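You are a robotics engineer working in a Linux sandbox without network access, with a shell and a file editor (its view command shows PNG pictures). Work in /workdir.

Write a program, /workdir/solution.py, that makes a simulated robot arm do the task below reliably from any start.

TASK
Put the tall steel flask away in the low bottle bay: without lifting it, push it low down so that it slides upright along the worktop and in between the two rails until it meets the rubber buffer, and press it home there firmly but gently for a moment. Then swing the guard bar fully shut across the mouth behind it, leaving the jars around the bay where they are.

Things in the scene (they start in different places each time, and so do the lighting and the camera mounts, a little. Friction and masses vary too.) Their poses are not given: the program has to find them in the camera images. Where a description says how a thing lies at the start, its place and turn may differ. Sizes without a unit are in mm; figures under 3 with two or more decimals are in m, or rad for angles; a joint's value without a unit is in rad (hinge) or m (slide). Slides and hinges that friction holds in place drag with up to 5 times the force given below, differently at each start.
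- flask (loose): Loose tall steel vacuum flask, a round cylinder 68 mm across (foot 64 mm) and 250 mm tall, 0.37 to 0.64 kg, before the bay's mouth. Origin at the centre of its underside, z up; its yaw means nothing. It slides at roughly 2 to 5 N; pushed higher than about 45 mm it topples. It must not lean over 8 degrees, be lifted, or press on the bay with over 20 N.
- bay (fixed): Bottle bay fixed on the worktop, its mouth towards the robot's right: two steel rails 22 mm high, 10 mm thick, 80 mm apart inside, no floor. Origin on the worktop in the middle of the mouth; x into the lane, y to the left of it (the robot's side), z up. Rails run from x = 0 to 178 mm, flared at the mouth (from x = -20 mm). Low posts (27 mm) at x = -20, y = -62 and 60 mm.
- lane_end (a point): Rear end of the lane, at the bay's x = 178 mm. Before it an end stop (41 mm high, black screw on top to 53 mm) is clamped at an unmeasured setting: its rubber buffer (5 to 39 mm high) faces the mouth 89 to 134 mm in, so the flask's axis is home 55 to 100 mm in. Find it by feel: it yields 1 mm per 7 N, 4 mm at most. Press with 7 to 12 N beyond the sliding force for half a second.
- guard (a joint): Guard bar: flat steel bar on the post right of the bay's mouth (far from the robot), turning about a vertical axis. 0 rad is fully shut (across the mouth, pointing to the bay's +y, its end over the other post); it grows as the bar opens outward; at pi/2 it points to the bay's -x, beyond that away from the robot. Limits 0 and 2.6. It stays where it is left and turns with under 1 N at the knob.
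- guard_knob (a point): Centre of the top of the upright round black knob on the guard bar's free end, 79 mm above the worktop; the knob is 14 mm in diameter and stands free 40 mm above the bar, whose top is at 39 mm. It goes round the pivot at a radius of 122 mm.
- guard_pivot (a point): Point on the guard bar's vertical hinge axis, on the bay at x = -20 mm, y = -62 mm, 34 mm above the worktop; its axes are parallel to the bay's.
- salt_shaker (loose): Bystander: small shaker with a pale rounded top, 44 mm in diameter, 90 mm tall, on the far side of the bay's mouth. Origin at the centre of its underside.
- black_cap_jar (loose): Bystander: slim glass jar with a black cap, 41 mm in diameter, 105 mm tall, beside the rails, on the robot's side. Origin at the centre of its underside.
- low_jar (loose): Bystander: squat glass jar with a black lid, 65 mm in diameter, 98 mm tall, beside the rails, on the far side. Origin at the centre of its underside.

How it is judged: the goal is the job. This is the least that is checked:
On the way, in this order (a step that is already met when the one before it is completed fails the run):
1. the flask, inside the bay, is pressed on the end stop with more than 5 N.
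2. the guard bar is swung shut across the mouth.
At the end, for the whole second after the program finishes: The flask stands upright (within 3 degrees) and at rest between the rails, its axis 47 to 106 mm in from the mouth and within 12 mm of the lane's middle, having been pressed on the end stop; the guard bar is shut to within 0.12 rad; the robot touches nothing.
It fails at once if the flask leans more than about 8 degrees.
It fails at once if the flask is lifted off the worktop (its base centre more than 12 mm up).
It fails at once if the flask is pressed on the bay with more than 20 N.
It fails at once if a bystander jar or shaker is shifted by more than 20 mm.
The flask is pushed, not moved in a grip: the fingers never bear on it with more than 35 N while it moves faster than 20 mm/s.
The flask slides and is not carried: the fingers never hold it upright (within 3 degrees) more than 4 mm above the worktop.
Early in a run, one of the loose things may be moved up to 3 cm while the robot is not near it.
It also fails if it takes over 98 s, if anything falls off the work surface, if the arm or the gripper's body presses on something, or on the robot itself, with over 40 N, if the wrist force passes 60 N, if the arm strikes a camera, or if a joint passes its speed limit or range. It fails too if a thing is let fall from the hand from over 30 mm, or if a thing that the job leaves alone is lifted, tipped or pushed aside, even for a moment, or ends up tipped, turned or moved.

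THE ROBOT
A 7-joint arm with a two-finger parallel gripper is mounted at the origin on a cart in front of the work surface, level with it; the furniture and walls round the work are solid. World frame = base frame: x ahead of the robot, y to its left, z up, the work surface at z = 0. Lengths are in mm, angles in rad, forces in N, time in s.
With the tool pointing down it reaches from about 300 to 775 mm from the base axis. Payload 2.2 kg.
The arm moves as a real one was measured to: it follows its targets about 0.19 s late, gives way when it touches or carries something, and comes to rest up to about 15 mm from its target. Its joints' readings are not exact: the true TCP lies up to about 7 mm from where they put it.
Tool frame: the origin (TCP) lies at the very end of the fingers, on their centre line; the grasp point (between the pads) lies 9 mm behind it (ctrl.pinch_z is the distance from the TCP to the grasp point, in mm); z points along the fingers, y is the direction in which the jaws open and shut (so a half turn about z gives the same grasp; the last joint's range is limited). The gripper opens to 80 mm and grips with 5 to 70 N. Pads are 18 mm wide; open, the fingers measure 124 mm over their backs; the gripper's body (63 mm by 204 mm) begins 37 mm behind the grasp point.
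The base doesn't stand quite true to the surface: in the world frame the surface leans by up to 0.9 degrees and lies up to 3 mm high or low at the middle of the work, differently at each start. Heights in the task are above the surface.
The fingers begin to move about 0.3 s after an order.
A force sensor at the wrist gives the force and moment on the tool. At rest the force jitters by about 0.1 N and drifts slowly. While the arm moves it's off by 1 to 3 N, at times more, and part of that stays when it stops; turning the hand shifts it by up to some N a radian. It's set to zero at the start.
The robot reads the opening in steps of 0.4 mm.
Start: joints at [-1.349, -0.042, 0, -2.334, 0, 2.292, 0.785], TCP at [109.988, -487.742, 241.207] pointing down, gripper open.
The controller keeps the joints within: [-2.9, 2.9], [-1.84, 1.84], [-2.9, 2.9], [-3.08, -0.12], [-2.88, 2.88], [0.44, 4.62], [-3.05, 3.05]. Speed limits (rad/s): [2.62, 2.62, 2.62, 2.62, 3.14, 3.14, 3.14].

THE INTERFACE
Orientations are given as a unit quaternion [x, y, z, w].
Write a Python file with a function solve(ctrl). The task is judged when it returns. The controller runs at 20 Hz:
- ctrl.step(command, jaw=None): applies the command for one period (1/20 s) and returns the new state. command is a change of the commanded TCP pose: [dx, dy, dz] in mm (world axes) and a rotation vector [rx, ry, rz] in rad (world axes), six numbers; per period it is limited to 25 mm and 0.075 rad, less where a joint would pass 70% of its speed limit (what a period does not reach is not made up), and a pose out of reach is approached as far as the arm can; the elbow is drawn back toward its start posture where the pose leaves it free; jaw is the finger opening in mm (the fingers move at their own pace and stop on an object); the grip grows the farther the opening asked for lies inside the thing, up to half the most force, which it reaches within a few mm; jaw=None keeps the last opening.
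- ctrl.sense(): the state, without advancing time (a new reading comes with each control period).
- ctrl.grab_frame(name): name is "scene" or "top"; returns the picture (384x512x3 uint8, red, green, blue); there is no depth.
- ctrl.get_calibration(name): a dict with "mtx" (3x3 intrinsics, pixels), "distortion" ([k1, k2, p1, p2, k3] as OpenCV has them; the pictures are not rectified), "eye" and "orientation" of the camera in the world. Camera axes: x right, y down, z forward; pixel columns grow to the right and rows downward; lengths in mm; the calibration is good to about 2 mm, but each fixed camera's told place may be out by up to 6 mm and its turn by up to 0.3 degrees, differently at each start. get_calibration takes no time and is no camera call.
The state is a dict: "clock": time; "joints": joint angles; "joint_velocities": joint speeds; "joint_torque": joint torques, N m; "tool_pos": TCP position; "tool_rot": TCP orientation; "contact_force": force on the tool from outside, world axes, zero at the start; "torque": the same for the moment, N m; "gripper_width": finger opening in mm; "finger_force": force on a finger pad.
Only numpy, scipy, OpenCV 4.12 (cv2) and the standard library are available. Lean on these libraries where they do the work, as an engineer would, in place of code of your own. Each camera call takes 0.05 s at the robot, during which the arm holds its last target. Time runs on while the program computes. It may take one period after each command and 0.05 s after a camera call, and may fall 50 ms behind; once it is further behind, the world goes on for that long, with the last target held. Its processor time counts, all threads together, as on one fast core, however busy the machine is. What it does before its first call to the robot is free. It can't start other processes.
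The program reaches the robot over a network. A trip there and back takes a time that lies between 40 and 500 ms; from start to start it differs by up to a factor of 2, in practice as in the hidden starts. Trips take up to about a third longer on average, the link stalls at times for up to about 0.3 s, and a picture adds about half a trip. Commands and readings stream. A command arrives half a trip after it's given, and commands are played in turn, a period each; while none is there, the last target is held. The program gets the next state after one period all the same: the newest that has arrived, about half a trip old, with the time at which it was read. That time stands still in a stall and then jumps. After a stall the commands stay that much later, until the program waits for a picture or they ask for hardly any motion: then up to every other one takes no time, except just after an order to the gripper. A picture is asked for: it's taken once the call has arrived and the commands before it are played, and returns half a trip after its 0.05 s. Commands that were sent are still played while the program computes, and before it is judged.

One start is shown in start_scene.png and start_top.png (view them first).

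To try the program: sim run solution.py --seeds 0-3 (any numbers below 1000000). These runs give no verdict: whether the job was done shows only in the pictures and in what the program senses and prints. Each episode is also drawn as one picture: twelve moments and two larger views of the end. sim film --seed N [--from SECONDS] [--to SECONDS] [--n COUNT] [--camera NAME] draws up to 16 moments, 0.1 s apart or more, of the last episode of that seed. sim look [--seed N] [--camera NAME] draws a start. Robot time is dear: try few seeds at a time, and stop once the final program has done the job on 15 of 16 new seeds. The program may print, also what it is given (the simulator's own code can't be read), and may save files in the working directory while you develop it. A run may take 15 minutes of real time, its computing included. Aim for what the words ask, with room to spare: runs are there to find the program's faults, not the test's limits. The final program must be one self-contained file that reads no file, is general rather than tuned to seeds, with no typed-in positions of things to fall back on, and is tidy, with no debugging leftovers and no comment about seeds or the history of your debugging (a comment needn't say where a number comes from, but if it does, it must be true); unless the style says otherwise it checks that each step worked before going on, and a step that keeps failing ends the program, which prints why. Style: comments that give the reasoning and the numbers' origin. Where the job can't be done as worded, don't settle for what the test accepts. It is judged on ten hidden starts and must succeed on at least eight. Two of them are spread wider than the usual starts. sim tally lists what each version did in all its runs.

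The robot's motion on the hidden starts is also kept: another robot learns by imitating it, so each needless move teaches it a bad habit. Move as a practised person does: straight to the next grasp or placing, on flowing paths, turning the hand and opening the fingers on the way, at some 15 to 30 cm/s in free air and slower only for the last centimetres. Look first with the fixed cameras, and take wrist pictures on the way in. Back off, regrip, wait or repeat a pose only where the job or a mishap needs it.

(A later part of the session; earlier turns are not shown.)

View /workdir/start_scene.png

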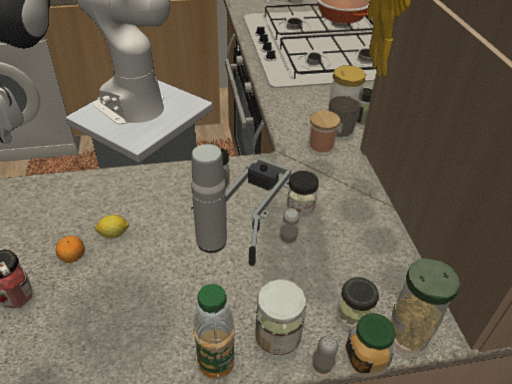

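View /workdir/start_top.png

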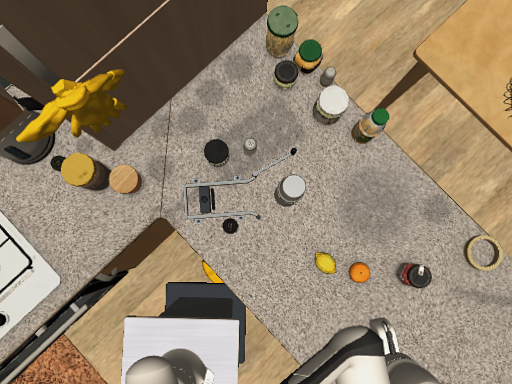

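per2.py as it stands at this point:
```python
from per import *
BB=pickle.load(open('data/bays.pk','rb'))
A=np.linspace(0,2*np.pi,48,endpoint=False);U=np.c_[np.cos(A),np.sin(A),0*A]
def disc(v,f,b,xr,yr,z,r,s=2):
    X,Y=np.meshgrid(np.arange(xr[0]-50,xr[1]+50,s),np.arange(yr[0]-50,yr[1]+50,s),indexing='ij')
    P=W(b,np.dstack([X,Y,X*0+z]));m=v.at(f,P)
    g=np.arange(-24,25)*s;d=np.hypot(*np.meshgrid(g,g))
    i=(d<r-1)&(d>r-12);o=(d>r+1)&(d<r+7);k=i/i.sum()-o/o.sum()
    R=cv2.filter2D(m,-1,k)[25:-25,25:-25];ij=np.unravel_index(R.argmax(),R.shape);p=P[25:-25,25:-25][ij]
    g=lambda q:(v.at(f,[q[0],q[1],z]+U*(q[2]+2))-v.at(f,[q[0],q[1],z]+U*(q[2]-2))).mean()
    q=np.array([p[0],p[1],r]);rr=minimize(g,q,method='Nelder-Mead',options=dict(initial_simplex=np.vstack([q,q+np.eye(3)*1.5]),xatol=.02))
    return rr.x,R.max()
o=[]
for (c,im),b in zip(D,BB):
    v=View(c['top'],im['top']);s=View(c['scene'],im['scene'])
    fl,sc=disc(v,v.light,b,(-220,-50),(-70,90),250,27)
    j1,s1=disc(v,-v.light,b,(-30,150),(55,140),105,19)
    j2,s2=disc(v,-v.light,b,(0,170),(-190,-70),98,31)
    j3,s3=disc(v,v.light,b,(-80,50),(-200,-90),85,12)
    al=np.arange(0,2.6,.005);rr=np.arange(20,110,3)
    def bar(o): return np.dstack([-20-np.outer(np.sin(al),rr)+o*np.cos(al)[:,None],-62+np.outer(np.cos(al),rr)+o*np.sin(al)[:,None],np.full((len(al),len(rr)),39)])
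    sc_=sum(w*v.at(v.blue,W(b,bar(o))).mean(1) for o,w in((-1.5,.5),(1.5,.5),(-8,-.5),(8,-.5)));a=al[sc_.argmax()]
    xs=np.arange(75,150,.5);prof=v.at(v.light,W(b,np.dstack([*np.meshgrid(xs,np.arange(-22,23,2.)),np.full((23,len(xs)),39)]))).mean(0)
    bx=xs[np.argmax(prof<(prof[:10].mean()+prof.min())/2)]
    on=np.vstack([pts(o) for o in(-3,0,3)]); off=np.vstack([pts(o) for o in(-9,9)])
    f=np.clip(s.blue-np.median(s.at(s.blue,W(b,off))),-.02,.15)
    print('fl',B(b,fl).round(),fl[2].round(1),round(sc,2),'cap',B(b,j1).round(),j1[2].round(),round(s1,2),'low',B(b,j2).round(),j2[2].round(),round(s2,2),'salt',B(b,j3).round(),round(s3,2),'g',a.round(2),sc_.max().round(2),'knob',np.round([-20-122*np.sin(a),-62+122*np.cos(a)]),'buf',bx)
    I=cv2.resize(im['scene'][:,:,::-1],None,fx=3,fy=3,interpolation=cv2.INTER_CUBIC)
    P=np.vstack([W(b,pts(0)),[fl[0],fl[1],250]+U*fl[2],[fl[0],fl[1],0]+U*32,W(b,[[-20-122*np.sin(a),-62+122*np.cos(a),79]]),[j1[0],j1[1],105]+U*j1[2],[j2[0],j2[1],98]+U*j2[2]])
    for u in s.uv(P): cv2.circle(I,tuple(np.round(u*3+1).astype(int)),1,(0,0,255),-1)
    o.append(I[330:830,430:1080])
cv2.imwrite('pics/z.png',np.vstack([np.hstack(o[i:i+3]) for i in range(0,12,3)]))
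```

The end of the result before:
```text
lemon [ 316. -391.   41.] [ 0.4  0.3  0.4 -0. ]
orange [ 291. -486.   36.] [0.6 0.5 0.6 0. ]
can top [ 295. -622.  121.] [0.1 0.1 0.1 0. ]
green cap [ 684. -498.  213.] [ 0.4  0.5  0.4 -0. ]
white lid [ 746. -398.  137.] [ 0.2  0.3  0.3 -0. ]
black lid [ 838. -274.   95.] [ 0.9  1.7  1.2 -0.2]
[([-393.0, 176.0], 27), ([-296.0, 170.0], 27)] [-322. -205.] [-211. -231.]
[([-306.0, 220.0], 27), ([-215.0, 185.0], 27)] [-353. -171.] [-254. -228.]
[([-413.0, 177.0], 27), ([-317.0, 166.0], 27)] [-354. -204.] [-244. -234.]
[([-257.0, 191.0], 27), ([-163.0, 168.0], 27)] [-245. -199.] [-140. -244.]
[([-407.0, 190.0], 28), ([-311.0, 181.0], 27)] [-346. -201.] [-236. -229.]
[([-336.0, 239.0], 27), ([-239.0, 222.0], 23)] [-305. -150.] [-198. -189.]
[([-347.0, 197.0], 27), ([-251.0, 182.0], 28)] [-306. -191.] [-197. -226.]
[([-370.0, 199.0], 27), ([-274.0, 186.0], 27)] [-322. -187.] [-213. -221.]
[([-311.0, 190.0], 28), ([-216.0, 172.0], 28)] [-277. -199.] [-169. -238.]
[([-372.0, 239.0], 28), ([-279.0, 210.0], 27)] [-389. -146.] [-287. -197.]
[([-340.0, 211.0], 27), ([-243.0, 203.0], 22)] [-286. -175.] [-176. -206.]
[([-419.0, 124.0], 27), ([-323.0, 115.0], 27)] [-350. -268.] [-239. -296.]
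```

```bash
cd /workdir; cat > solution.py <<'E'
"""Slide the flask into the bottle bay, press it home and shut the guard bar."""
from collections import deque
from types import SimpleNamespace

import cv2
import numpy as np
from scipy.interpolate import BPoly, CubicSpline, interp1d
from scipy.ndimage import map_coordinates
from scipy.optimize import least_squares, minimize
from scipy.spatial import ConvexHull
from scipy.spatial.transform import Rotation, Slerp

DT = 0.05

# Sizes from the task description (mm; places in the bay's frame).
FLASK_R, FLASK_H = 34.0, 250.0
RAIL_H, BAR_H = 22.0, 39.0
PIVOT = np.array([-20.0, -62.0])
KNOB_ORBIT, KNOB_R, KNOB_H = 122.0, 7.0, 79.0
CAP_R = 26.3

PUSH_Z = 33.0
CRADLE = 17.0
PRESS = 9.5


class Failure(Exception):
    """A step did not work and the job cannot go on."""


# ------------------------------------------------------------------ geometry

def xyz(x, y, z):
    return np.stack(np.broadcast_arrays(x, y, z), -1).astype(float)


def ring(radius, count=48):
    angle = np.linspace(0, 2 * np.pi, count, endpoint=False)
    return xyz(radius * np.cos(angle), radius * np.sin(angle), 0)


def line(start, end, z, step, aside=0.0):
    """Points along a level line, moved `aside` to its left."""
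    d = np.subtract(end, start)
    length = np.hypot(*d)
    p = np.linspace(start, end, int(length / step) + 2) + aside * np.array([-d[1], d[0]]) / length
    return xyz(*p.T, z)


def bezier(points, count):
    return BPoly(np.array(points, float)[:, None], [0, 1])(np.linspace(0, 1, count))


def on_bar(angle, radius=KNOB_ORBIT, z=KNOB_H):
    """A point of the guard bar in the bay's frame; by default the knob's top."""
    return xyz(PIVOT[0] - radius * np.sin(angle), PIVOT[1] + radius * np.cos(angle), z)


class Frame:
    """A level frame on the worktop."""

    def __init__(self, x, y, yaw):
        self.origin = np.array([x, y, 0.0])
        self.rot = Rotation.from_euler("z", yaw)
        self.axes = self.rot.as_matrix()
        self.yaw = yaw

    def world(self, p):
        return p @ self.axes.T + self.origin

    def local(self, p):
        return (p - self.origin) @ self.axes


# -------------------------------------------------------------------- vision

class View:
    def __init__(self, ctrl):
        self.cal = ctrl.get_calibration("top")
        self.axes = Rotation.from_quat(self.cal["orientation"]).as_matrix()
        log = np.log(ctrl.grab_frame("top").astype(np.float32) + 5)
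        self.light = log.mean(2)
        self.blue = log[..., 2] - log[..., 0]

    def sample(self, channel, points):
        """Values of an image channel at world points."""
        ray = (points - self.cal["eye"]) @ self.axes
        uv = ray[..., :2] / ray[..., 2:]
        uv *= 1 + self.cal["distortion"][0] * (uv ** 2).sum(-1, keepdims=True)
        uv = uv * np.diag(self.cal["mtx"])[:2] + self.cal["mtx"][:2, 2]
        return map_coordinates(channel, [uv[..., 1], uv[..., 0]], order=1, mode="nearest")


def grid(x_range, y_range, z, step):
    return xyz(np.arange(*x_range, step)[:, None], np.arange(*y_range, step), z)


def polish(cost, start, steps):
    start = np.array(start, float)
    simplex = np.vstack([start, start + np.diag(steps)])
    return minimize(cost, start, method="Nelder-Mead", options={"initial_simplex": simplex, "xatol": 0.02})


def find_bay(view):
    def rails(*asides):
        runs = [((2, 45), (176, 45)), ((2, -45), (176, -45)), ((182, -38), (182, 38))]
        return np.vstack([line(a, b, RAIL_H, 3, aside) for a, b in runs for aside in asides])

    step, half = 4, 50
    cells = grid((250, 800), (-450, 350), RAIL_H, step)
    plan = view.sample(view.blue, cells)
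    plan = np.clip(plan - np.median(plan), 0, 0.15)
    best = (-np.inf,)
    for yaw in np.radians(np.arange(45, 136, 3)):
        kernel = np.zeros((2 * half + 1,) * 2, np.float32)
        for points, sign in ((rails(0), 1), (rails(-11, 11), -1)):
            ij = np.round(Frame(0, 0, yaw).world(points)[:, :2] / step).astype(int) + half
            np.add.at(kernel, tuple(ij.T), sign / len(ij))
        score = cv2.filter2D(plan, -1, kernel)
        ij = np.unravel_index(score.argmax(), score.shape)
        best = max(best, (score[ij], *cells[ij][:2], yaw))

    on, off = rails(-3, 0, 3), rails(-9, 9)
    worktop = np.median(view.sample(view.blue, Frame(*best[1:]).world(off)))
    steel = np.clip(view.blue - worktop, -0.02, 0.15)

    def cost(pose):
        frame = Frame(*pose)
        return view.sample(steel, frame.world(off)).mean() - view.sample(steel, frame.world(on)).mean()

    fit = polish(cost, best[1:], [3, 3, 0.02])
    if -fit.fun < 0.04:
        raise Failure("the bay is not to be seen")
    return Frame(*fit.x)


def find_disc(view, bay, channel, x_range, y_range, z, radius, name):
    step, pad = 2, 22
    cells = grid(np.add(x_range, (-step * pad, step * pad)), np.add(y_range, (-step * pad, step * pad)), z, step)
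    plan = view.sample(channel, bay.world(cells))
    r = step * np.hypot(*np.mgrid[-pad:pad + 1, -pad:pad + 1])
    inner, outer = (r < radius - 1) & (r > radius - 12), (r > radius + 1) & (r < radius + 7)
    score = cv2.filter2D(plan, -1, inner / inner.sum() - outer / outer.sum())[pad:-pad, pad:-pad]
    ij = np.unravel_index(score.argmax(), score.shape)
    if score[ij] < 0.25:
        raise Failure(f"the {name} is not to be seen")
    inside, outside = ring(radius - 2), ring(radius + 2)

    def cost(xy):
        return np.mean(view.sample(channel, bay.world(outside + [*xy, z]))
                       - view.sample(channel, bay.world(inside + [*xy, z])))

    return polish(cost, cells[pad:, pad:][ij][:2], [1.5, 1.5]).x


def find_flask(view, bay):
    return find_disc(view, bay, view.light, (-220, 120), (-70, 110), FLASK_H, CAP_R, "flask")


def find_jars(view, bay):
    return np.array([
        [*find_disc(view, bay, -view.light, (-30, 150), (60, 150), 105, 20, "black-cap jar"), 20.5, 105],
        [*find_disc(view, bay, -view.light, (0, 170), (-190, -75), 98, 32.5, "low jar"), 32.5, 98],
        [*find_disc(view, bay, view.light, (-80, 60), (-200, -90), 85, 12, "shaker"), 22, 90]])


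def find_fruit(view, bay):
    step = 3
    cells = grid((-330, 0), (60, 280), 40, step)
    plan = view.sample(view.blue, bay.world(cells))
    mask = (plan < np.median(plan) - 1).astype(np.uint8)
    fruit = []
    for outline in cv2.findContours(mask, cv2.RETR_EXTERNAL, cv2.CHAIN_APPROX_NONE)[0]:
        (col, row), radius = cv2.minEnclosingCircle(outline)
        if 15 < radius * step < 50:
            fruit.append([*cells[round(row), round(col), :2], radius * step, 65])
    return fruit


def find_guard(view, bay):
    angles = np.arange(-0.1, 2.65, 0.005)[:, None]
    radii = np.arange(25.0, 110.0, 3.0)

    def blueness(aside):
        return view.sample(view.blue, bay.world(on_bar(angles + aside / radii, radii, BAR_H)))

    score = np.median((blueness(-1.5) + blueness(1.5)) / 2 - np.maximum(blueness(-8), blueness(8)), axis=1)
    if score.max() < 0.04:
        raise Failure("the guard bar is not to be seen")
    peak = (score > score.max() / 2) & (abs(angles[:, 0] - angles[score.argmax()]) < 0.1)
    return np.average(angles[peak, 0], weights=score[peak])


def find_home(view, bay):
    faces = []
    for z in (5, 39):
        cells = grid((70, 150), (-22, 23), z, 0.5)
        profile = view.sample(view.light, bay.world(cells)).mean(1)
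        faces.append(cells[np.argmax(profile < (profile[:10].mean() + profile.min()) / 2), 0, 0])
    return np.clip(max(faces), 89, 134) - FLASK_R


def find_hand_offset(view, state):
    return np.zeros(3)


# ------------------------------------------------------------------ planning

def mirrored(corners, y_signs):
    return np.array([(i * x, j * y, z) for x, y, z in corners for i in (1, -1) for j in y_signs], float)


def planes(corners):
    return np.unique(ConvexHull(corners).equations.round(5), axis=0).astype(np.float32)


PAD_HALF, TIP_THICK = 9.0, 14.0
BODY_CORNERS = mirrored([(19, 95, -46), (21, 103, -55), (26, 95, -112), (32, 20, -104),
                         (32, 20, -135), (20, 85, -135)], (1, -1))
BODY = planes(BODY_CORNERS)
FINGER = planes(mirrored([(PAD_HALF, 0, 0), (PAD_HALF, TIP_THICK, 0), (10.5, 26, -32),
                          (10.5, 26, -46), (10.5, 0, -46)], (1,)))


def attitude(tilt, yaw, roll):
    return Rotation.from_euler("yxz", xyz(np.pi - tilt, roll, yaw))


def column(x, y, radius, top, bottom=40):
    rim = ring(radius, max(6, int(0.7 * radius)))
    return np.vstack([rim + [x, y, z] for z in np.arange(top, bottom, -8.0)])


def touching_poses(flask, posture):
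    tilt, yaw, roll, half_gap, aside = posture.T
    lean = attitude(tilt, 0, roll).as_matrix()
    edge = half_gap[:, None] + np.linspace(0, TIP_THICK, 8)
    tips = xyz(-PAD_HALF, np.hstack([-edge, edge]), 0) @ lean.transpose(0, 2, 1)
    y = aside + PAD_HALF * lean[:, 1, 0]
    chord = FLASK_R ** 2 - (tips[..., 1] + y[:, None]) ** 2
    x = -np.where(chord > 0, tips[..., 0] + np.sqrt(abs(chord)), -np.inf).max(1)
    far, near = tips[:, 0, 2], tips[:, 8, 2]
    z = PUSH_Z - far - (near - far) / 2 * np.clip(1 - aside / CRADLE, 0, 1)
    return Rotation.from_euler("z", yaw[:, None]).apply(xyz(x, y, z)) + xyz(*flask.T, 0), attitude(tilt, yaw, roll)


def plan_push(scene):
    knob = on_bar(scene.guard)[:2]
    rails = [line((0, y), (110, y), RAIL_H, 7) for y in (-40, 40, 50)] + [line((0, 40), (-20, 52), RAIL_H, 7)]
    posts = [column(-20, 60, 6, 27, 20), column(*PIVOT, 8, BAR_H + 2, 20)]
    obstacles = [(column(*jar), 20, 1.0) for jar in [*scene.jars, *scene.fruit]]
    obstacles += [(column(*knob, KNOB_R, KNOB_H), 16, 1.0), (line(PIVOT, knob, BAR_H + 2, 7), 12, 0.7),
                  (np.vstack(rails + posts), 12, 0.7)]
    points = np.vstack([o[0] for o in obstacles])
    firsts = np.cumsum([0] + [len(o[0]) for o in obstacles[:-1]])
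    wanted = np.array([o[1] for o in obstacles] + [16, 20])
    weight = np.array([o[2] for o in obstacles] + [1.5, 1.0])
    wall = column(0, 0, FLASK_R, 110, 50)
    wall = wall[wall[:, 0] < 15]

    lead_in = np.array([scene.flask, (max(-35, scene.flask[0] / 2), 0), (0, 0)])

    def route(keys, count):
        u = np.linspace(0, 1, count)[:, None]
        start, mouth = np.r_[keys[0:3], CRADLE, 0], np.r_[keys[3:6], CRADLE, 0]
        end = np.r_[keys[6:10], keys[9] + TIP_THICK + FLASK_R * np.sin(keys[7])]
        flask = np.vstack([bezier(lead_in, count), u[1:] * (scene.home - CREEP, 0), (scene.home + 3, 0)])
        return flask, np.vstack([start + (mouth - start) * u, mouth + (end - mouth) * u[1:], end])

    def clearances(flask, posture):
        pos, rot = touching_poses(flask, posture)
        axes = rot.as_matrix()

        def in_tool(p):
            return ((p - pos[:, None]) @ axes).astype(np.float32)

        def distance(hull, p):
            return (hull[:, :3] @ p.transpose(0, 2, 1) + hull[:, 3:]).max(1)

        p = in_tool(points)
        body = distance(BODY, p)
        p[..., 1] = abs(p[..., 1]) - posture[:, 3:4]
        gaps = np.minimum.reduceat(np.minimum(body, distance(FINGER, p)), firsts, axis=1)
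        to_flask = distance(BODY, in_tool(wall + xyz(*flask.T, 0)[:, None])).min(1)
        return np.c_[gaps, to_flask, (axes[:, 2] @ BODY_CORNERS.T).min(1) + pos[:, 2]]

    count = 8
    travel = bezier(np.diff(lead_in, axis=0), count)
    heading = np.arctan2(travel[:, 1], travel[:, 0])
    usual = np.array([0.6, -0.35, 0, 0.6, -0.25, 0, 0.6, 0.4, 0.1, 35])

    def residuals(keys):
        flask, posture = route(keys, count)
        shortfall = np.maximum(wanted - clearances(flask, posture), 0)
        return np.r_[(weight * shortfall ** 2 / 10).ravel(),
                     100 * np.maximum(abs(posture[:count, 1] - heading) - 0.3, 0),
                     (keys - usual) * [8, 3, 15, 8, 3, 15, 8, 8, 8, 0.1],
                     8 * (keys[3:6] - keys[0:3]), 5 * (keys[6:9] - keys[3:6])]

    scale = np.array([1] * 9 + [50])
    keys = least_squares(
        residuals, usual, jac=lambda k: approx_fprime(k, residuals, 0.005 * scale), x_scale=scale,
        bounds=([0.3, -1.3, -0.35, 0.3, -0.4, -0.35, 0.3, 0.0, -0.3, 10],
                [1.1, 0.6, 0.35, 1.1, 0.4, 0.35, 1.1, 0.9, 0.5, 39]), ftol=1e-2, max_nfev=25).x
    print("keys", np.degrees(keys[:9]).round(), keys[9].round(), clearances(*route(keys, count)).min(0).round())
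    flask, posture = route(keys, 30)
    flask, posture = flask[:-1], posture[:-1]
    pos, rot = touching_poses(flask, posture)
    return SimpleNamespace(flask=flask, pos=pos, rot=rot, jaw=2 * posture[:, 3],
                           back=-xyz(np.cos(keys[1]), np.sin(keys[1]), 0))


CREEP = 15.0
from scipy.optimize import approx_fprime

# -------------------------------------------------------------------- motion

class Arm:
    ACCEL = 500.0
    LEVER = 200.0

    def __init__(self, ctrl):
        self.ctrl = ctrl
        self.state = ctrl.sense()
        self.pos = self.sent_pos = np.array(self.state["tool_pos"])
        self.rot = self.sent_rot = Rotation.from_quat(self.state["tool_rot"])
        self.trim = np.zeros(6)
        self.asked = deque([(self.pos, self.rot.as_quat())] * 18, maxlen=18)

    def step(self, pos=None, rot=None, jaw=None, trim=True):
        self.pos = self.pos if pos is None else pos
        self.rot = self.rot if rot is None else rot
        pos, rot = self.pos + self.trim[:3], Rotation.from_rotvec(self.trim[3:]) * self.rot
        clock = self.state["clock"]
        self.state = self.ctrl.step(np.r_[pos - self.sent_pos, (rot * self.sent_rot.inv()).as_rotvec()], jaw)
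        self.sent_pos, self.sent_rot = pos, rot
        self.asked.append((self.pos, self.rot.as_quat()))
        if trim and self.state["clock"] > clock:
            self.update_trim()

    def update_trim(self):
        pos, quat = (np.array(column) for column in zip(*self.asked))
        turn = (Rotation.from_quat(quat) * Rotation.from_quat(self.state["tool_rot"]).inv()).as_rotvec()
        errors = np.hstack([pos - self.state["tool_pos"], turn])[:-6]
        errors = interp1d(np.arange(len(errors)), errors, axis=0)(np.arange(0, len(errors) - 1, 0.1))
        error = errors[np.linalg.norm(errors * np.repeat([1, 60], 3), axis=1).argmin()]
        speed = np.linalg.norm(pos[-8] - pos[-9]) / DT
        gain = 1.1 * DT / (1 + (speed / 150) ** 2)
        limit = np.repeat([20, 0.08], 3)
        self.trim = np.clip(self.trim + gain * error, -limit, limit)

    def follow(self, pos, rot, speed, jaw=None, end_speed=0.0):
        length = np.maximum(np.linalg.norm(np.diff(pos, axis=0), axis=1),
                            self.LEVER * (rot[1:] * rot[:-1].inv()).magnitude()) + 1e-6
        v = np.broadcast_to(speed, len(pos)).astype(float)
        v[0], v[-1] = 0.0, end_speed
        for i in range(len(length)):
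            v[i + 1] = min(v[i + 1], np.sqrt(v[i] ** 2 + 2 * self.ACCEL * length[i]))
        for i in reversed(range(len(length))):
            v[i] = min(v[i], np.sqrt(v[i + 1] ** 2 + 2 * self.ACCEL * length[i]))
        times = np.r_[0, np.cumsum(2 * length / (v[1:] + v[:-1]))]
        ticks = np.linspace(0, times[-1], int(np.ceil(times[-1] / DT)) + 1)[1:]
        jaws = [None] * len(ticks) if jaw is None else np.interp(ticks + 0.1, times, np.broadcast_to(jaw, len(pos)))
        for p, r, j in zip(interp1d(times, pos, axis=0)(ticks), Slerp(times, rot)(ticks), jaws):
            self.step(p, r, j)
            yield self.state

    def curve(self, controls, rot, count=40):
        u = np.linspace(0, 1, count)
        turn = Slerp([0, 1], Rotation.concatenate([self.rot, rot]))
        return bezier([self.pos, *controls], count), turn(u * u * (3 - 2 * u))

    def move(self, controls, rot, speed, jaw=None):
        for _ in self.follow(*self.curve(controls, rot), speed, jaw):
            pass

    def hold(self, seconds, jaw=None):
        for _ in range(round(seconds / DT)):
            self.step(jaw=jaw)


# ------------------------------------------------------------------- the job
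UP = np.array([0.0, 0.0, 1.0])


def solve(ctrl):
    arm = Arm(ctrl)
    view = View(ctrl)
    bay = find_bay(view)
    scene = SimpleNamespace(flask=find_flask(view, bay), jars=find_jars(view, bay), fruit=find_fruit(view, bay),
                            guard=find_guard(view, bay), home=find_home(view, bay))
    print(bay.origin, bay.yaw, scene)
    push = plan_push(scene)
    look = bay.world(push.pos[0] + 60 * push.back + 50 * UP)
    arm.move([look + 70 * UP + 60 * bay.rot.apply(push.back), look], bay.rot * push.rot[0], 280, 2 * CRADLE)
    arm.hold(0.3)
    view = View(ctrl)
    print(find_flask(view, bay), find_jars(view, bay))
    bay = Frame(*(bay.origin + find_hand_offset(view, ctrl.sense()))[:2], bay.yaw)
    start = push.pos[0]
    pos, rot = arm.curve(bay.world(np.array([start + 50 * push.back, start + 35 * push.back, start + 10 * push.back])), bay.rot * push.rot[0], 20)
    speed = np.r_[np.linspace(150, 40, 20), 40, np.full(len(push.pos) - 1, 60)]
    for state in arm.follow(np.vstack([pos, bay.world(push.pos)]), Rotation.concatenate([rot, bay.rot * push.rot]), speed,
                            np.r_[np.full(20, 2 * CRADLE), push.jaw], 12):
        pass
    lane = bay.axes[:, 0]
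    forces = []
    for i in range(70):
        arm.step(arm.pos + 10 * DT * lane, trim=False)
        forces.append(-arm.state["contact_force"] @ lane)
        if i > 14 and forces[-1] > np.median(forces[6:14]) + 4:
            break
    for i in range(20):
        arm.step(trim=False)
    ctrl.grab_frame("top"); ctrl.grab_frame("scene")
    arm.move([arm.pos - 30 * lane], arm.rot, 100)
    arm.hold(0.5)
E
cat > dev.py <<'E'
import sys,pickle,time,types,numpy as np
def solve(ctrl):
    src=open('/workdir/solution.py').read();m=types.ModuleType('s');exec(compile(src,'solution.py','exec'),m.__dict__)
    L=dict(steps=[],shots=[],cal={n:ctrl.get_calibration(n) for n in('top','scene')},bays=[])
    class C:
        pinch_z=ctrl.pinch_z;sense=staticmethod(ctrl.sense);get_calibration=staticmethod(ctrl.get_calibration)
        def step(s,c,jaw=None):
            r=ctrl.step(c,jaw);a=sys._getframe(1).f_locals['self'];L['steps'].append((a.pos.copy(),a.rot.as_quat(),a.trim.copy(),jaw,r));return r
        def grab_frame(s,n):
            im=ctrl.grab_frame(n);L['shots'].append((n,im,ctrl.sense(),len(L['steps'])));return im
    try: m.solve(C())
    finally: pickle.dump(L,open('/workdir/data/run_%d.pk'%(time.time()*1000),'wb'))
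E
cat > show.py <<'E'
import sys,glob,pickle,numpy as np,cv2,types
import solution as S
from scipy.spatial.transform import Rotation as Rot
np.set_printoptions(suppress=True,precision=1,linewidth=220,floatmode='fixed')
def load(k): return pickle.load(open(sorted(glob.glob('data/run_*.pk'))[k],'rb'))
def view(L,i): return S.View(types.SimpleNamespace(get_calibration=lambda n:L['cal'][n],grab_frame=lambda n:L['shots'][i][1]))
if __name__=='__main__':
    L=load(int(sys.argv[1]));bay=S.find_bay(view(L,0));st=int(sys.argv[2]);t0,t1=map(float,sys.argv[3:5])
    for p,q,tr,j,s in L['steps'][::st]:
        if t0<=s['clock']<=t1: print('%.2f'%s['clock'],bay.local(p),bay.local(s['tool_pos']),'trim',tr[:3]@bay.axes,'ypr',np.degrees((bay.rot.inv()*Rot.from_quat(s['tool_rot'])*Rot.from_euler('y',np.pi)).as_euler('yxz')),'F',s['contact_force']@bay.axes,'%.1f %.1f'%(s['gripper_width'],s['finger_force']))
E
sim run dev.py --seeds 1; python3 show.py -1 2 0 99
```

```text
seed 1: ran (16.14 s, 0.22 s of it while the program computed)
  peaks (forces smoothed over 0.04 s; joint_speed as a share of its limit): {'wrist_N': 6.94, 'joint_speed': 0.27}
  printed:
    [ 468.68371065 -149.57845545    0.        ] 1.6900351836293945 namespace(flask=array([-122.45072665,   21.50138052]), jars=array([[  51.33494529,   86.47187151,   20.5       ,  105.        ],
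           [  63.59475761, -120.94283075,   32.5       ,   98.        ],
           [  -7.28646023, -152.67280338,   22.        ,   90.        ]]), fruit=[[np.float64(-213.0), np.float64(186.0), 33.7086067199707, 65], [np.float64(-303.0), np.float64(219.0), 27.942681312561035, 65]], guard=np.float64(1.861930383114555), home=np.float64(91.0))
    keys [ 42. -28.   2.  33. -18.  13.  32.  28.   2.] 39.0 [14. 24. 39. 18. 95. 13.  5.  3. 11. 35.]
    [-122.4446824    21.50134006] [[  51.39723879   86.45996961   20.5         105.        ]
     [  63.60026064 -120.95149793   32.5          98.        ]
     [  -7.28447004 -152.66000645   22.           90.        ]]
seed 1 drawn, picture: /workdir/pics/film_14_1.png
1 run
0.50 [-291.9  393.5  239.5] [-292.2  396.5  240.5] trim [0.0 0.0 0.0] ypr [-0.1  0.0  5.9] F [ 0.0 -0.1  0.1] 80.6 0.0
0.60 [-291.3  387.4  237.6] [-292.2  396.5  240.5] trim [-0.0  0.0 -0.0] ypr [-0.1  0.0  5.9] F [-0.0 -0.0  0.0] 80.6 0.0
0.70 [-290.6  381.4  235.8] [-292.3  396.5  240.5] trim [ 0.0  0.0 -0.0] ypr [-0.1  0.0  5.9] F [ 0.1 -0.0  0.0] 80.6 0.0
0.80 [-289.1  367.4  231.3] [-292.2  396.3  240.4] trim [-0.0  0.0 -0.0] ypr [-0.1  0.0  5.9] F [-0.1  0.4  0.1] 80.6 0.0
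0.90 [-286.9  348.7  225.3] [-291.6  394.4  239.8] trim [-0.0 -0.0 -0.0] ypr [-0.2  0.0  6.1] F [0.3 0.3 0.1] 80.6 0.0
1.00 [-284.0  325.3  217.5] [-290.5  389.8  238.5] trim [-0.1 -0.0 -0.0] ypr [-0.3  0.0  6.2] F [-0.2  0.7  0.6] 77.0 0.0
1.10 [-280.6  299.3  208.5] [-288.9  381.2  236.2] trim [-0.2 -0.0 -0.0] ypr [-0.6  0.1  6.1] F [-0.1  1.3  0.2] 68.0 0.0
1.20 [-276.8  273.3  199.2] [-285.9  367.1  232.0] trim [-0.3 -0.0 -0.1] ypr [-1.1  0.1  6.0] F [-0.2  0.7  0.1] 58.2 0.0
1.30 [-272.7  247.5  189.5] [-281.1  347.9  225.6] trim [-0.4 -0.0 -0.1] ypr [-1.8  0.2  5.6] F [-0.0  1.0  1.1] 48.3 0.0
1.40 [-268.1  221.9  179.3] [-275.8  324.1  217.5] trim [-0.6 -0.0 -0.1] ypr [-2.7  0.2  4.8] F [ 0.3 -0.2 -0.4] 38.1 0.0
1.50 [-263.1  196.6  168.6] [-271.6  297.6  208.6] trim [-0.8 -0.1 -0.1] ypr [-3.7 -0.2  3.6] F [-0.0  0.1 -0.4] 34.6 0.0
1.60 [-257.5  171.8  157.2] [-267.8  271.1  198.8] trim [-1.0 -0.1 -0.2] ypr [-5.3 -0.8  1.8] F [ 0.9  0.5 -1.2] 34.2 0.0
1.70 [-251.1  147.5  145.0] [-263.1  245.7  188.7] trim [-1.3 -0.1 -0.2] ypr [-7.8 -1.2 -0.4] F [-0.9  1.1 -1.0] 34.2 0.0
1.80 [-243.8  124.1  131.7] [-258.3  221.1  178.7] trim [-1.5 -0.1 -0.2] ypr [-11.0  -1.6  -3.1] F [-0.1  1.2 -0.1] 34.2 0.0
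1.90 [-235.3  102.8  117.6] [-253.2  196.9  168.4] trim [-1.7 -0.2 -0.2] ypr [-14.7  -1.9  -6.3] F [-0.9  0.7 -0.3] 34.2 0.0
2.00 [-227.0   86.8  104.5] [-247.6  173.0  157.3] trim [-2.0 -0.2 -0.2] ypr [-19.0  -1.9  -9.9] F [-1.3  1.3 -1.9] 34.2 0.0
2.10 [-219.3   76.2   93.2] [-241.4  149.4  145.1] trim [-2.2 -0.3 -0.2] ypr [-23.7  -1.6 -13.8] F [-1.6  1.8 -2.1] 34.2 0.0
2.20 [-213.0   69.9   84.4] [-234.5  126.9  131.3] trim [-2.4 -0.3 -0.2] ypr [-28.6  -0.9 -17.8] F [-1.4  1.2 -3.4] 34.2 0.0
2.30 [-209.5   67.4   79.6] [-227.7  107.5  115.9] trim [-2.7 -0.4 -0.2] ypr [-33.1   0.0 -21.4] F [-1.9  1.4 -3.1] 34.2 0.0
2.40 [-207.5   66.3   77.0] [-221.4   92.9  100.1] trim [-2.9 -0.6 -0.1] ypr [-36.5   1.0 -24.0] F [-2.6  2.3 -3.4] 34.2 0.0
2.50 [-207.5   66.3   77.0] [-215.8   83.2   86.1] trim [-3.1 -0.9  0.1] ypr [-38.9   1.8 -25.7] F [-1.6  2.5 -4.8] 34.2 0.0
2.60 [-207.5   66.3   77.0] [-211.0   77.7   76.5] trim [-3.2 -1.5  0.4] ypr [-40.3   2.4 -26.4] F [-1.3  3.3 -5.0] 34.2 0.0
2.70 [-207.5   66.3   77.0] [-208.4   74.8   72.0] trim [-3.2 -2.3  0.9] ypr [-40.9   2.7 -26.7] F [-1.8  3.3 -4.7] 34.2 0.0
3.13 [-206.7   65.8   72.7] [-209.8   69.8   74.1] trim [-3.0 -3.0  1.3] ypr [-41.0   2.6 -27.3] F [-1.7  3.6 -4.1] 34.2 0.0
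3.23 [-205.5   65.2   67.0] [-209.8   69.7   74.2] trim [-2.8 -3.3  1.7] ypr [-41.0   2.6 -27.3] F [-1.8  3.4 -4.3] 34.2 0.0
3.33 [-202.6   63.7   55.8] [-209.8   69.7   74.2] trim [-2.6 -3.7  2.0] ypr [-41.1   2.6 -27.3] F [-1.8  3.5 -4.3] 34.2 0.0
3.43 [-198.3   61.5   44.4] [-209.4   69.5   73.8] trim [-2.3 -4.1  2.2] ypr [-41.1   2.6 -27.3] F [-1.8  3.5 -3.9] 34.2 0.0
3.53 [-192.7   58.5   35.6] [-207.9   69.1   71.8] trim [-2.1 -4.4  2.3] ypr [-41.3   2.8 -27.2] F [-1.9  3.9 -4.0] 34.2 0.0
3.63 [-186.1   55.1   30.3] [-204.6   68.7   66.9] trim [-2.0 -4.7  2.3] ypr [-41.8   3.1 -27.2] F [-2.0  3.4 -4.3] 34.2 0.0
3.73 [-179.6   51.7   28.0] [-200.8   67.4   58.2] trim [-2.1 -5.0  2.3] ypr [-42.2   3.4 -27.3] F [-1.9  3.3 -4.3] 34.2 0.0
3.83 [-174.0   48.7   27.2] [-196.3   64.6   47.6] trim [-2.3 -5.2  2.3] ypr [-42.6   3.6 -27.4] F [-1.9  3.8 -4.8] 34.2 0.0
3.93 [-169.2   46.2   27.0] [-191.3   60.7   38.3] trim [-2.5 -5.4  2.3] ypr [-42.9   3.7 -27.6] F [-1.7  4.1 -5.9] 34.2 0.0
4.03 [-165.1   44.1   27.0] [-186.0   55.8   32.0] trim [-2.7 -5.5  2.1] ypr [-43.2   3.7 -27.6] F [-1.3  3.6 -5.4] 34.2 0.0
4.13 [-161.4   42.2   27.0] [-180.7   51.1   29.0] trim [-2.7 -5.5  2.1] ypr [-43.3   3.5 -27.5] F [-1.8  3.3 -4.9] 34.2 0.0
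4.23 [-157.9   40.3   27.0] [-176.0   46.8   28.0] trim [-2.7 -5.3  2.0] ypr [-43.4   3.3 -27.4] F [-2.1  3.2 -4.9] 34.2 0.0
4.33 [-154.4   38.5   27.0] [-172.0   43.2   27.1] trim [-2.5 -5.1  1.9] ypr [-43.4   3.2 -27.4] F [-1.9  3.6 -4.3] 34.2 0.0
4.43 [-149.6   37.2   27.0] [-168.6   40.5   26.1] trim [-2.3 -4.7  1.9] ypr [-43.4   3.0 -27.4] F [-2.1  3.4 -4.5] 34.2 0.0
4.53 [-144.0   35.7   27.0] [-166.0   38.7   25.1] trim [-2.1 -4.3  2.1] ypr [-43.3   2.9 -27.4] F [-2.9  4.4 -3.0] 34.2 0.8
4.63 [-138.3   34.1   27.1] [-164.3   37.6   25.1] trim [-1.8 -3.8  2.3] ypr [-43.3   2.8 -27.5] F [-3.3  4.3 -2.8] 34.2 0.8
4.73 [-132.5   32.6   27.1] [-161.6   36.8   25.2] trim [-1.6 -3.3  2.5] ypr [-43.2   2.7 -27.4] F [-3.3  4.3 -2.8] 34.2 0.8
4.83 [-126.7   31.1   27.2] [-157.4   35.7   25.1] trim [-1.4 -2.9  2.6] ypr [-42.9   2.7 -27.2] F [-3.5  4.0 -3.5] 34.2 0.7
4.93 [-120.9   29.6   27.2] [-152.1   33.9   24.9] trim [-1.2 -2.6  2.8] ypr [-42.6   2.8 -26.9] F [-3.7  4.2 -3.3] 34.2 0.8
5.03 [-115.1   28.1   27.2] [-145.9   31.7   25.1] trim [-1.1 -2.2  3.0] ypr [-42.2   3.0 -26.6] F [-3.6  4.0 -3.3] 34.2 0.7
5.13 [-109.3   26.7   27.3] [-139.3   29.6   25.2] trim [-1.0 -1.8  3.2] ypr [-41.9   3.2 -26.3] F [-3.3  3.3 -3.5] 34.2 0.7
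5.23 [-103.5   25.3   27.3] [-132.7   27.8   25.3] trim [-0.9 -1.4  3.4] ypr [-41.5   3.6 -26.0] F [-2.5  3.3 -4.1] 34.2 0.7
5.33 [-97.7  23.9  27.4] [-126.4   26.3   25.5] trim [-0.8 -0.9  3.5] ypr [-41.2   3.9 -25.8] F [-3.3  3.9 -4.0] 34.2 0.7
5.43 [-91.9  22.5  27.5] [-120.3   24.9   25.7] trim [-0.7 -0.5  3.7] ypr [-40.9   4.3 -25.6] F [-3.5  3.6 -4.5] 34.2 0.7
5.53 [-86.1  21.2  27.5] [-114.1   23.5   26.0] trim [-0.6 -0.1  3.8] ypr [-40.6   4.7 -25.4] F [-3.2  3.2 -4.1] 34.2 0.7
5.63 [-80.3  19.9  27.6] [-107.9   22.2   26.2] trim [-0.5  0.3  3.9] ypr [-40.3   5.1 -25.1] F [-3.0  3.2 -4.2] 34.2 0.7
5.73 [-74.4  18.7  27.6] [-101.7   21.0   26.4] trim [-0.5  0.7  4.0] ypr [-40.0   5.5 -24.8] F [-2.7  3.6 -4.1] 34.2 0.7
5.83 [-68.6  17.5  27.7] [-95.6  19.8  26.6] trim [-0.4  1.0  4.1] ypr [-39.5   6.0 -24.4] F [-3.2  3.2 -4.3] 34.2 0.7
5.93 [-62.7  16.4  27.8] [-89.4  18.7  26.9] trim [-0.3  1.3  4.2] ypr [-39.0   6.6 -23.9] F [-3.2  3.3 -4.5] 34.2 0.7
6.03 [-56.8  15.3  27.9] [-83.1  17.6  27.1] trim [-0.3  1.6  4.3] ypr [-38.5   7.1 -23.4] F [-3.7  3.2 -3.8] 34.2 0.7
6.13 [-50.9  14.4  27.9] [-76.8  16.5  27.4] trim [-0.2  1.9  4.3] ypr [-38.0   7.7 -22.8] F [-3.0  2.9 -4.5] 34.2 0.7
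6.23 [-45.0  13.5  28.0] [-70.4  15.4  27.7] trim [-0.2  2.1  4.3] ypr [-37.5   8.3 -22.2] F [-2.7  3.1 -4.3] 34.2 0.7
6.33 [-39.1  12.8  28.1] [-63.9  14.2  28.0] trim [-0.2  2.3  4.3] ypr [-36.9   8.9 -21.6] F [-3.3  3.2 -4.7] 34.2 0.7
6.43 [-34.4  13.0  28.4] [-57.5  13.2  28.2] trim [-0.2  2.5  4.3] ypr [-36.3   9.6 -21.0] F [-2.8  2.4 -4.1] 34.2 0.7
6.53 [-32.1  14.6  29.0] [-51.5  12.4  28.4] trim [-0.1  2.8  4.2] ypr [-35.6  10.3 -20.3] F [-3.2  2.6 -3.9] 34.2 0.7
6.63 [-29.9  16.1  29.5] [-45.9  11.6  28.6] trim [-0.1  2.9  4.2] ypr [-34.8  11.0 -19.6] F [-3.6  2.4 -3.3] 34.2 0.8
6.73 [-27.7  17.5  30.1] [-40.6  10.8  29.0] trim [-0.1  3.1  4.1] ypr [-34.0  11.5 -18.7] F [-3.3  2.4 -2.8] 34.2 0.5
6.83 [-25.5  19.0  30.7] [-36.2  10.4  29.8] trim [-0.1  3.4  4.0] ypr [-33.4  11.6 -17.5] F [-2.3  2.1 -3.8] 34.6 0.4
6.93 [-23.4  20.4  31.3] [-33.4  11.1  30.4] trim [-0.1  3.6  3.9] ypr [-32.9  11.7 -16.5] F [-2.5  2.0 -2.9] 35.8 0.4
7.03 [-21.2  21.8  31.9] [-31.7  12.5  31.1] trim [-0.1  3.8  3.6] ypr [-32.5  11.5 -15.3] F [-2.9  1.6 -2.9] 37.3 0.4
7.13 [-19.1  23.1  32.1] [-30.4  14.2  31.6] trim [-0.2  4.0  3.4] ypr [-32.2  11.2 -13.9] F [-2.6  1.8 -2.3] 38.9 0.5
7.23 [-17.0  24.4  32.1] [-29.0  15.8  32.0] trim [-0.2  4.2  3.2] ypr [-32.0  10.8 -12.5] F [-3.2  1.4 -3.0] 40.5 0.5
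7.33 [-15.0  25.7  32.1] [-27.4  17.2  32.3] trim [-0.1  4.3  3.0] ypr [-31.9  10.5 -11.0] F [-3.0  1.5 -2.4] 42.1 0.5
7.43 [-12.9  27.0  32.1] [-25.6  18.5  32.6] trim [-0.0  4.4  2.8] ypr [-31.7  10.1  -9.4] F [-2.8  1.1 -2.4] 43.6 0.5
7.53 [-11.0  28.2  32.0] [-23.6  19.7  32.6] trim [0.1 4.5 2.6] ypr [-31.6   9.7  -7.9] F [-3.0  1.0 -2.5] 45.2 0.6
7.63 [-9.2 29.5 32.0] [-21.5  21.0  32.6] trim [0.1 4.6 2.5] ypr [-31.6   9.3  -6.3] F [-3.0  0.6 -2.3] 46.8 0.6
7.73 [-7.4 30.6 31.9] [-19.3  22.4  32.4] trim [0.2 4.7 2.4] ypr [-31.6   9.0  -4.7] F [-3.0  0.6 -1.8] 48.7 0.6
7.83 [-5.8 31.8 31.8] [-17.1  23.8  32.2] trim [0.2 4.8 2.4] ypr [-31.7   8.7  -3.1] F [-2.5  0.7 -1.9] 50.3 0.6
7.93 [-4.3 32.9 31.7] [-15.1  25.2  31.9] trim [0.3 4.9 2.4] ypr [-31.7   8.4  -1.5] F [-3.1  0.2 -1.9] 51.9 0.6
8.03 [-2.9 34.0 31.6] [-13.2  26.6  31.7] trim [0.3 5.0 2.4] ypr [-31.8   8.2   0.1] F [-2.3  0.3 -2.1] 53.4 0.6
8.13 [-1.6 35.0 31.5] [-11.5  27.9  31.5] trim [0.4 5.1 2.5] ypr [-31.9   7.9   1.6] F [-2.5 -0.4 -2.1] 55.0 0.6
8.23 [-0.4 36.0 31.4] [-9.8 29.3 31.2] trim [0.5 5.1 2.5] ypr [-32.0   7.6   3.2] F [-2.1 -0.2 -2.5] 56.6 0.6
8.33 [ 0.8 36.9 31.3] [-8.1 30.5 30.9] trim [0.5 5.1 2.6] ypr [-32.0   7.2   4.8] F [-2.7 -0.8 -1.8] 58.2 0.8
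8.43 [ 2.0 37.7 31.1] [-7.0 31.1 31.0] trim [0.6 5.1 2.7] ypr [-32.0   6.9   6.4] F [-2.5 -1.2 -2.3] 59.7 0.7
8.53 [ 3.1 38.6 31.0] [-5.7 31.8 30.9] trim [0.7 5.2 2.8] ypr [-32.0   6.5   7.9] F [-2.4 -1.0 -2.0] 61.3 0.8
8.63 [ 4.2 39.4 30.8] [-4.5 32.6 30.8] trim [0.8 5.3 2.9] ypr [-32.0   6.1   9.5] F [-2.2 -1.4 -1.8] 62.9 0.8
8.73 [ 5.4 40.2 30.7] [-3.2 33.5 30.8] trim [0.9 5.4 3.0] ypr [-32.0   5.8  11.1] F [-2.5 -1.9 -2.2] 64.5 0.8
8.83 [ 6.5 40.9 30.5] [-2.0 34.3 30.7] trim [1.0 5.5 3.1] ypr [-32.0   5.5  12.7] F [-2.5 -1.8 -1.8] 66.0 0.8
8.93 [ 7.6 41.6 30.3] [-0.7 35.3 30.6] trim [1.1 5.6 3.2] ypr [-32.0   5.1  14.3] F [-2.1 -1.6 -2.4] 67.6 0.8
9.03 [ 8.7 42.3 30.1] [ 0.6 36.2 30.5] trim [1.2 5.7 3.3] ypr [-32.0   4.8  15.8] F [-2.3 -2.1 -2.1] 69.2 0.8
9.13 [ 9.5 42.8 29.9] [ 1.8 36.9 30.4] trim [1.3 5.9 3.4] ypr [-32.0   4.4  17.4] F [-2.1 -2.2 -1.6] 70.7 0.8
9.23 [10.2 43.3 29.8] [ 3.0 37.6 30.2] trim [1.4 6.0 3.4] ypr [-32.0   4.1  18.9] F [-1.8 -2.8 -1.7] 72.3 0.8
9.33 [11.2 43.3 29.8] [ 4.3 38.3 29.9] trim [1.4 6.1 3.5] ypr [-31.9   3.7  20.5] F [-1.9 -2.8 -1.9] 73.9 0.9
9.43 [12.2 43.3 29.8] [ 5.6 38.8 29.6] trim [1.4 6.1 3.5] ypr [-31.9   3.4  21.8] F [-1.7 -3.1 -1.9] 75.5 0.8
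9.53 [13.2 43.3 29.8] [ 6.6 39.1 29.3] trim [1.4 6.1 3.5] ypr [-31.9   3.2  22.9] F [-1.4 -3.1 -2.1] 76.6 0.8
9.63 [14.2 43.3 29.8] [ 7.5 39.4 29.2] trim [1.4 6.1 3.5] ypr [-31.8   3.1  23.4] F [-1.5 -3.2 -1.8] 77.8 0.9
9.73 [15.2 43.3 29.8] [ 8.0 39.5 29.3] trim [1.4 6.1 3.5] ypr [-31.8   3.1  23.7] F [-1.6 -3.7 -1.8] 77.8 0.9
9.83 [16.2 43.3 29.8] [ 8.4 39.6 29.4] trim [1.4 6.1 3.5] ypr [-31.7   3.2  23.9] F [-1.7 -3.6 -1.7] 77.8 1.0
9.93 [17.2 43.3 29.8] [ 8.9 39.6 29.6] trim [1.4 6.1 3.5] ypr [-31.6   3.2  24.0] F [-1.6 -3.7 -1.9] 77.8 1.0
10.03 [18.2 43.3 29.8] [ 9.4 39.8 29.7] trim [1.4 6.1 3.5] ypr [-31.6   3.3  24.2] F [-1.8 -3.8 -1.8] 77.8 1.0
10.13 [19.2 43.3 29.8] [10.0 40.0 29.8] trim [1.4 6.1 3.5] ypr [-31.5   3.4  24.3] F [-1.8 -4.0 -1.5] 77.8 1.0
10.23 [20.2 43.3 29.8] [10.7 40.3 29.9] trim [1.4 6.1 3.5] ypr [-31.5   3.5  24.4] F [-1.8 -3.9 -1.6] 77.8 1.0
10.33 [21.2 43.3 29.8] [11.5 40.7 29.9] trim [1.4 6.1 3.5] ypr [-31.5   3.6  24.6] F [-1.7 -3.8 -1.7] 77.8 0.9
10.43 [22.2 43.3 29.8] [12.3 41.1 29.8] trim [1.4 6.1 3.5] ypr [-31.5   3.7  24.7] F [-1.5 -3.7 -1.4] 77.8 0.9
10.53 [23.2 43.3 29.8] [13.1 41.6 29.7] trim [1.4 6.1 3.5] ypr [-31.5   3.8  24.8] F [-1.5 -3.6 -1.9] 77.8 0.9
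10.63 [24.2 43.3 29.8] [14.1 42.1 29.7] trim [1.4 6.1 3.5] ypr [-31.5   3.9  24.9] F [-1.5 -3.5 -2.0] 77.8 0.8
10.73 [25.2 43.3 29.8] [15.2 42.5 29.6] trim [1.4 6.1 3.5] ypr [-31.5   4.0  24.9] F [-1.6 -3.4 -1.8] 77.8 0.8
10.83 [26.2 43.3 29.8] [16.3 42.8 29.6] trim [1.4 6.1 3.5] ypr [-31.6   4.0  25.0] F [-1.2 -3.3 -1.9] 77.8 0.8
10.93 [27.2 43.3 29.8] [17.4 43.1 29.6] trim [1.4 6.1 3.5] ypr [-31.6   4.1  25.0] F [-1.4 -3.2 -1.9] 77.8 0.8
11.03 [28.2 43.3 29.8] [18.5 43.4 29.6] trim [1.4 6.1 3.5] ypr [-31.7   4.1  25.0] F [-1.4 -3.1 -1.8] 77.8 0.8
11.13 [29.2 43.3 29.8] [19.0 43.4 29.7] trim [1.4 6.1 3.5] ypr [-31.7   4.1  25.0] F [-2.2 -3.5 -2.1] 77.8 1.2
11.23 [30.2 43.3 29.8] [19.1 43.5 29.8] trim [1.4 6.1 3.5] ypr [-31.7   4.2  24.9] F [-2.7 -3.5 -2.0] 77.8 1.4
11.33 [31.2 43.3 29.8] [19.3 43.5 29.9] trim [1.4 6.1 3.5] ypr [-31.7   4.2  24.9] F [-2.9 -3.6 -2.1] 77.8 1.5
11.43 [32.2 43.3 29.8] [19.5 43.5 30.0] trim [1.4 6.1 3.5] ypr [-31.7   4.2  24.8] F [-3.6 -3.5 -2.3] 77.8 1.8
11.53 [33.2 43.3 29.8] [19.7 43.5 30.0] trim [1.4 6.1 3.5] ypr [-31.6   4.3  24.8] F [-4.1 -3.8 -2.3] 77.8 2.0
11.63 [34.2 43.3 29.8] [19.9 43.5 30.1] trim [1.4 6.1 3.5] ypr [-31.6   4.3  24.7] F [-4.4 -3.7 -2.5] 77.8 2.2
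11.73 [35.2 43.3 29.8] [20.1 43.5 30.2] trim [1.4 6.1 3.5] ypr [-31.6   4.3  24.7] F [-4.9 -3.8 -2.8] 77.8 2.4
11.83 [36.2 43.3 29.8] [20.2 43.6 30.3] trim [1.4 6.1 3.5] ypr [-31.6   4.3  24.7] F [-5.4 -3.6 -2.7] 77.8 2.6
11.93 [37.2 43.3 29.8] [20.4 43.6 30.3] trim [1.4 6.1 3.5] ypr [-31.6   4.4  24.6] F [-5.9 -3.9 -2.9] 77.8 2.8
12.03 [37.2 43.3 29.8] [20.6 43.6 30.4] trim [1.4 6.1 3.5] ypr [-31.6   4.4  24.6] F [-6.4 -4.0 -3.0] 77.8 3.0
12.13 [37.2 43.3 29.8] [20.7 43.6 30.5] trim [1.4 6.1 3.5] ypr [-31.6   4.4  24.5] F [-6.7 -3.8 -3.1] 77.8 3.3
12.23 [37.2 43.3 29.8] [20.9 43.7 30.5] trim [1.4 6.1 3.5] ypr [-31.6   4.4  24.5] F [-6.9 -3.8 -3.2] 77.8 3.4
12.33 [37.2 43.3 29.8] [20.9 43.7 30.6] trim [1.4 6.1 3.5] ypr [-31.6   4.5  24.5] F [-7.0 -3.9 -3.1] 77.8 3.4
12.43 [37.2 43.3 29.8] [21.0 43.7 30.6] trim [1.4 6.1 3.5] ypr [-31.6   4.5  24.4] F [-7.0 -3.7 -3.0] 77.8 3.4
12.53 [37.2 43.3 29.8] [21.0 43.7 30.7] trim [1.4 6.1 3.5] ypr [-31.6   4.5  24.4] F [-6.8 -3.7 -2.8] 77.8 3.3
12.63 [37.2 43.3 29.8] [21.0 43.7 30.7] trim [1.4 6.1 3.5] ypr [-31.5   4.5  24.4] F [-6.7 -3.7 -2.8] 77.8 3.3
12.73 [37.2 43.3 29.8] [21.0 43.7 30.7] trim [1.4 6.1 3.5] ypr [-31.5   4.5  24.4] F [-6.7 -3.6 -2.7] 77.8 3.3
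12.83 [37.2 43.3 29.8] [21.0 43.7 30.7] trim [1.4 6.1 3.5] ypr [-31.5   4.5  24.4] F [-6.7 -3.7 -2.8] 77.8 3.3
12.93 [37.2 43.3 29.8] [21.0 43.7 30.7] trim [1.4 6.1 3.5] ypr [-31.5   4.5  24.4] F [-6.6 -3.7 -2.9] 77.8 3.3
13.70 [35.1 43.3 29.8] [21.0 43.7 30.8] trim [2.3 6.0 3.4] ypr [-31.5   4.5  24.4] F [-6.6 -3.7 -2.8] 77.8 3.3
13.80 [28.9 43.3 29.8] [21.0 43.7 30.8] trim [4.1 6.0 3.3] ypr [-31.5   4.5  24.4] F [-6.6 -3.7 -2.7] 77.8 3.3
13.90 [19.9 43.3 29.8] [21.0 43.7 30.8] trim [5.8 5.9 3.2] ypr [-31.5   4.5  24.4] F [-6.4 -3.8 -2.8] 77.8 3.2
14.00 [11.9 43.3 29.8] [20.9 43.8 30.7] trim [7.6 5.9 3.1] ypr [-31.5   4.4  24.5] F [-6.2 -4.7 -3.3] 77.8 3.1
14.10 [ 7.8 43.3 29.8] [20.3 44.1 30.7] trim [9.0 5.8 3.0] ypr [-31.5   4.3  24.7] F [-4.6 -5.5 -4.2] 77.8 2.5
14.20 [ 7.2 43.3 29.8] [19.1 44.8 30.5] trim [9.7 5.7 2.9] ypr [-31.5   4.0  25.2] F [-2.1 -5.0 -3.4] 77.8 1.1
14.30 [ 7.2 43.3 29.8] [17.4 45.7 30.3] trim [9.7 5.6 2.9] ypr [-31.5   3.6  25.8] F [ 0.1 -2.1 -3.4] 77.8 0.0
14.40 [ 7.2 43.3 29.8] [15.6 46.7 30.1] trim [9.7 5.4 2.8] ypr [-31.5   3.2  26.3] F [ 0.1 -2.0 -3.1] 77.8 0.0
14.50 [ 7.2 43.3 29.8] [14.6 47.3 30.0] trim [9.7 5.0 2.8] ypr [-31.5   3.0  26.7] F [ 0.3 -2.0 -3.6] 77.8 0.0
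14.60 [ 7.2 43.3 29.8] [14.5 47.3 30.0] trim [9.7 4.5 2.8] ypr [-31.5   2.8  27.0] F [ 0.5 -2.5 -3.3] 77.8 0.0
```

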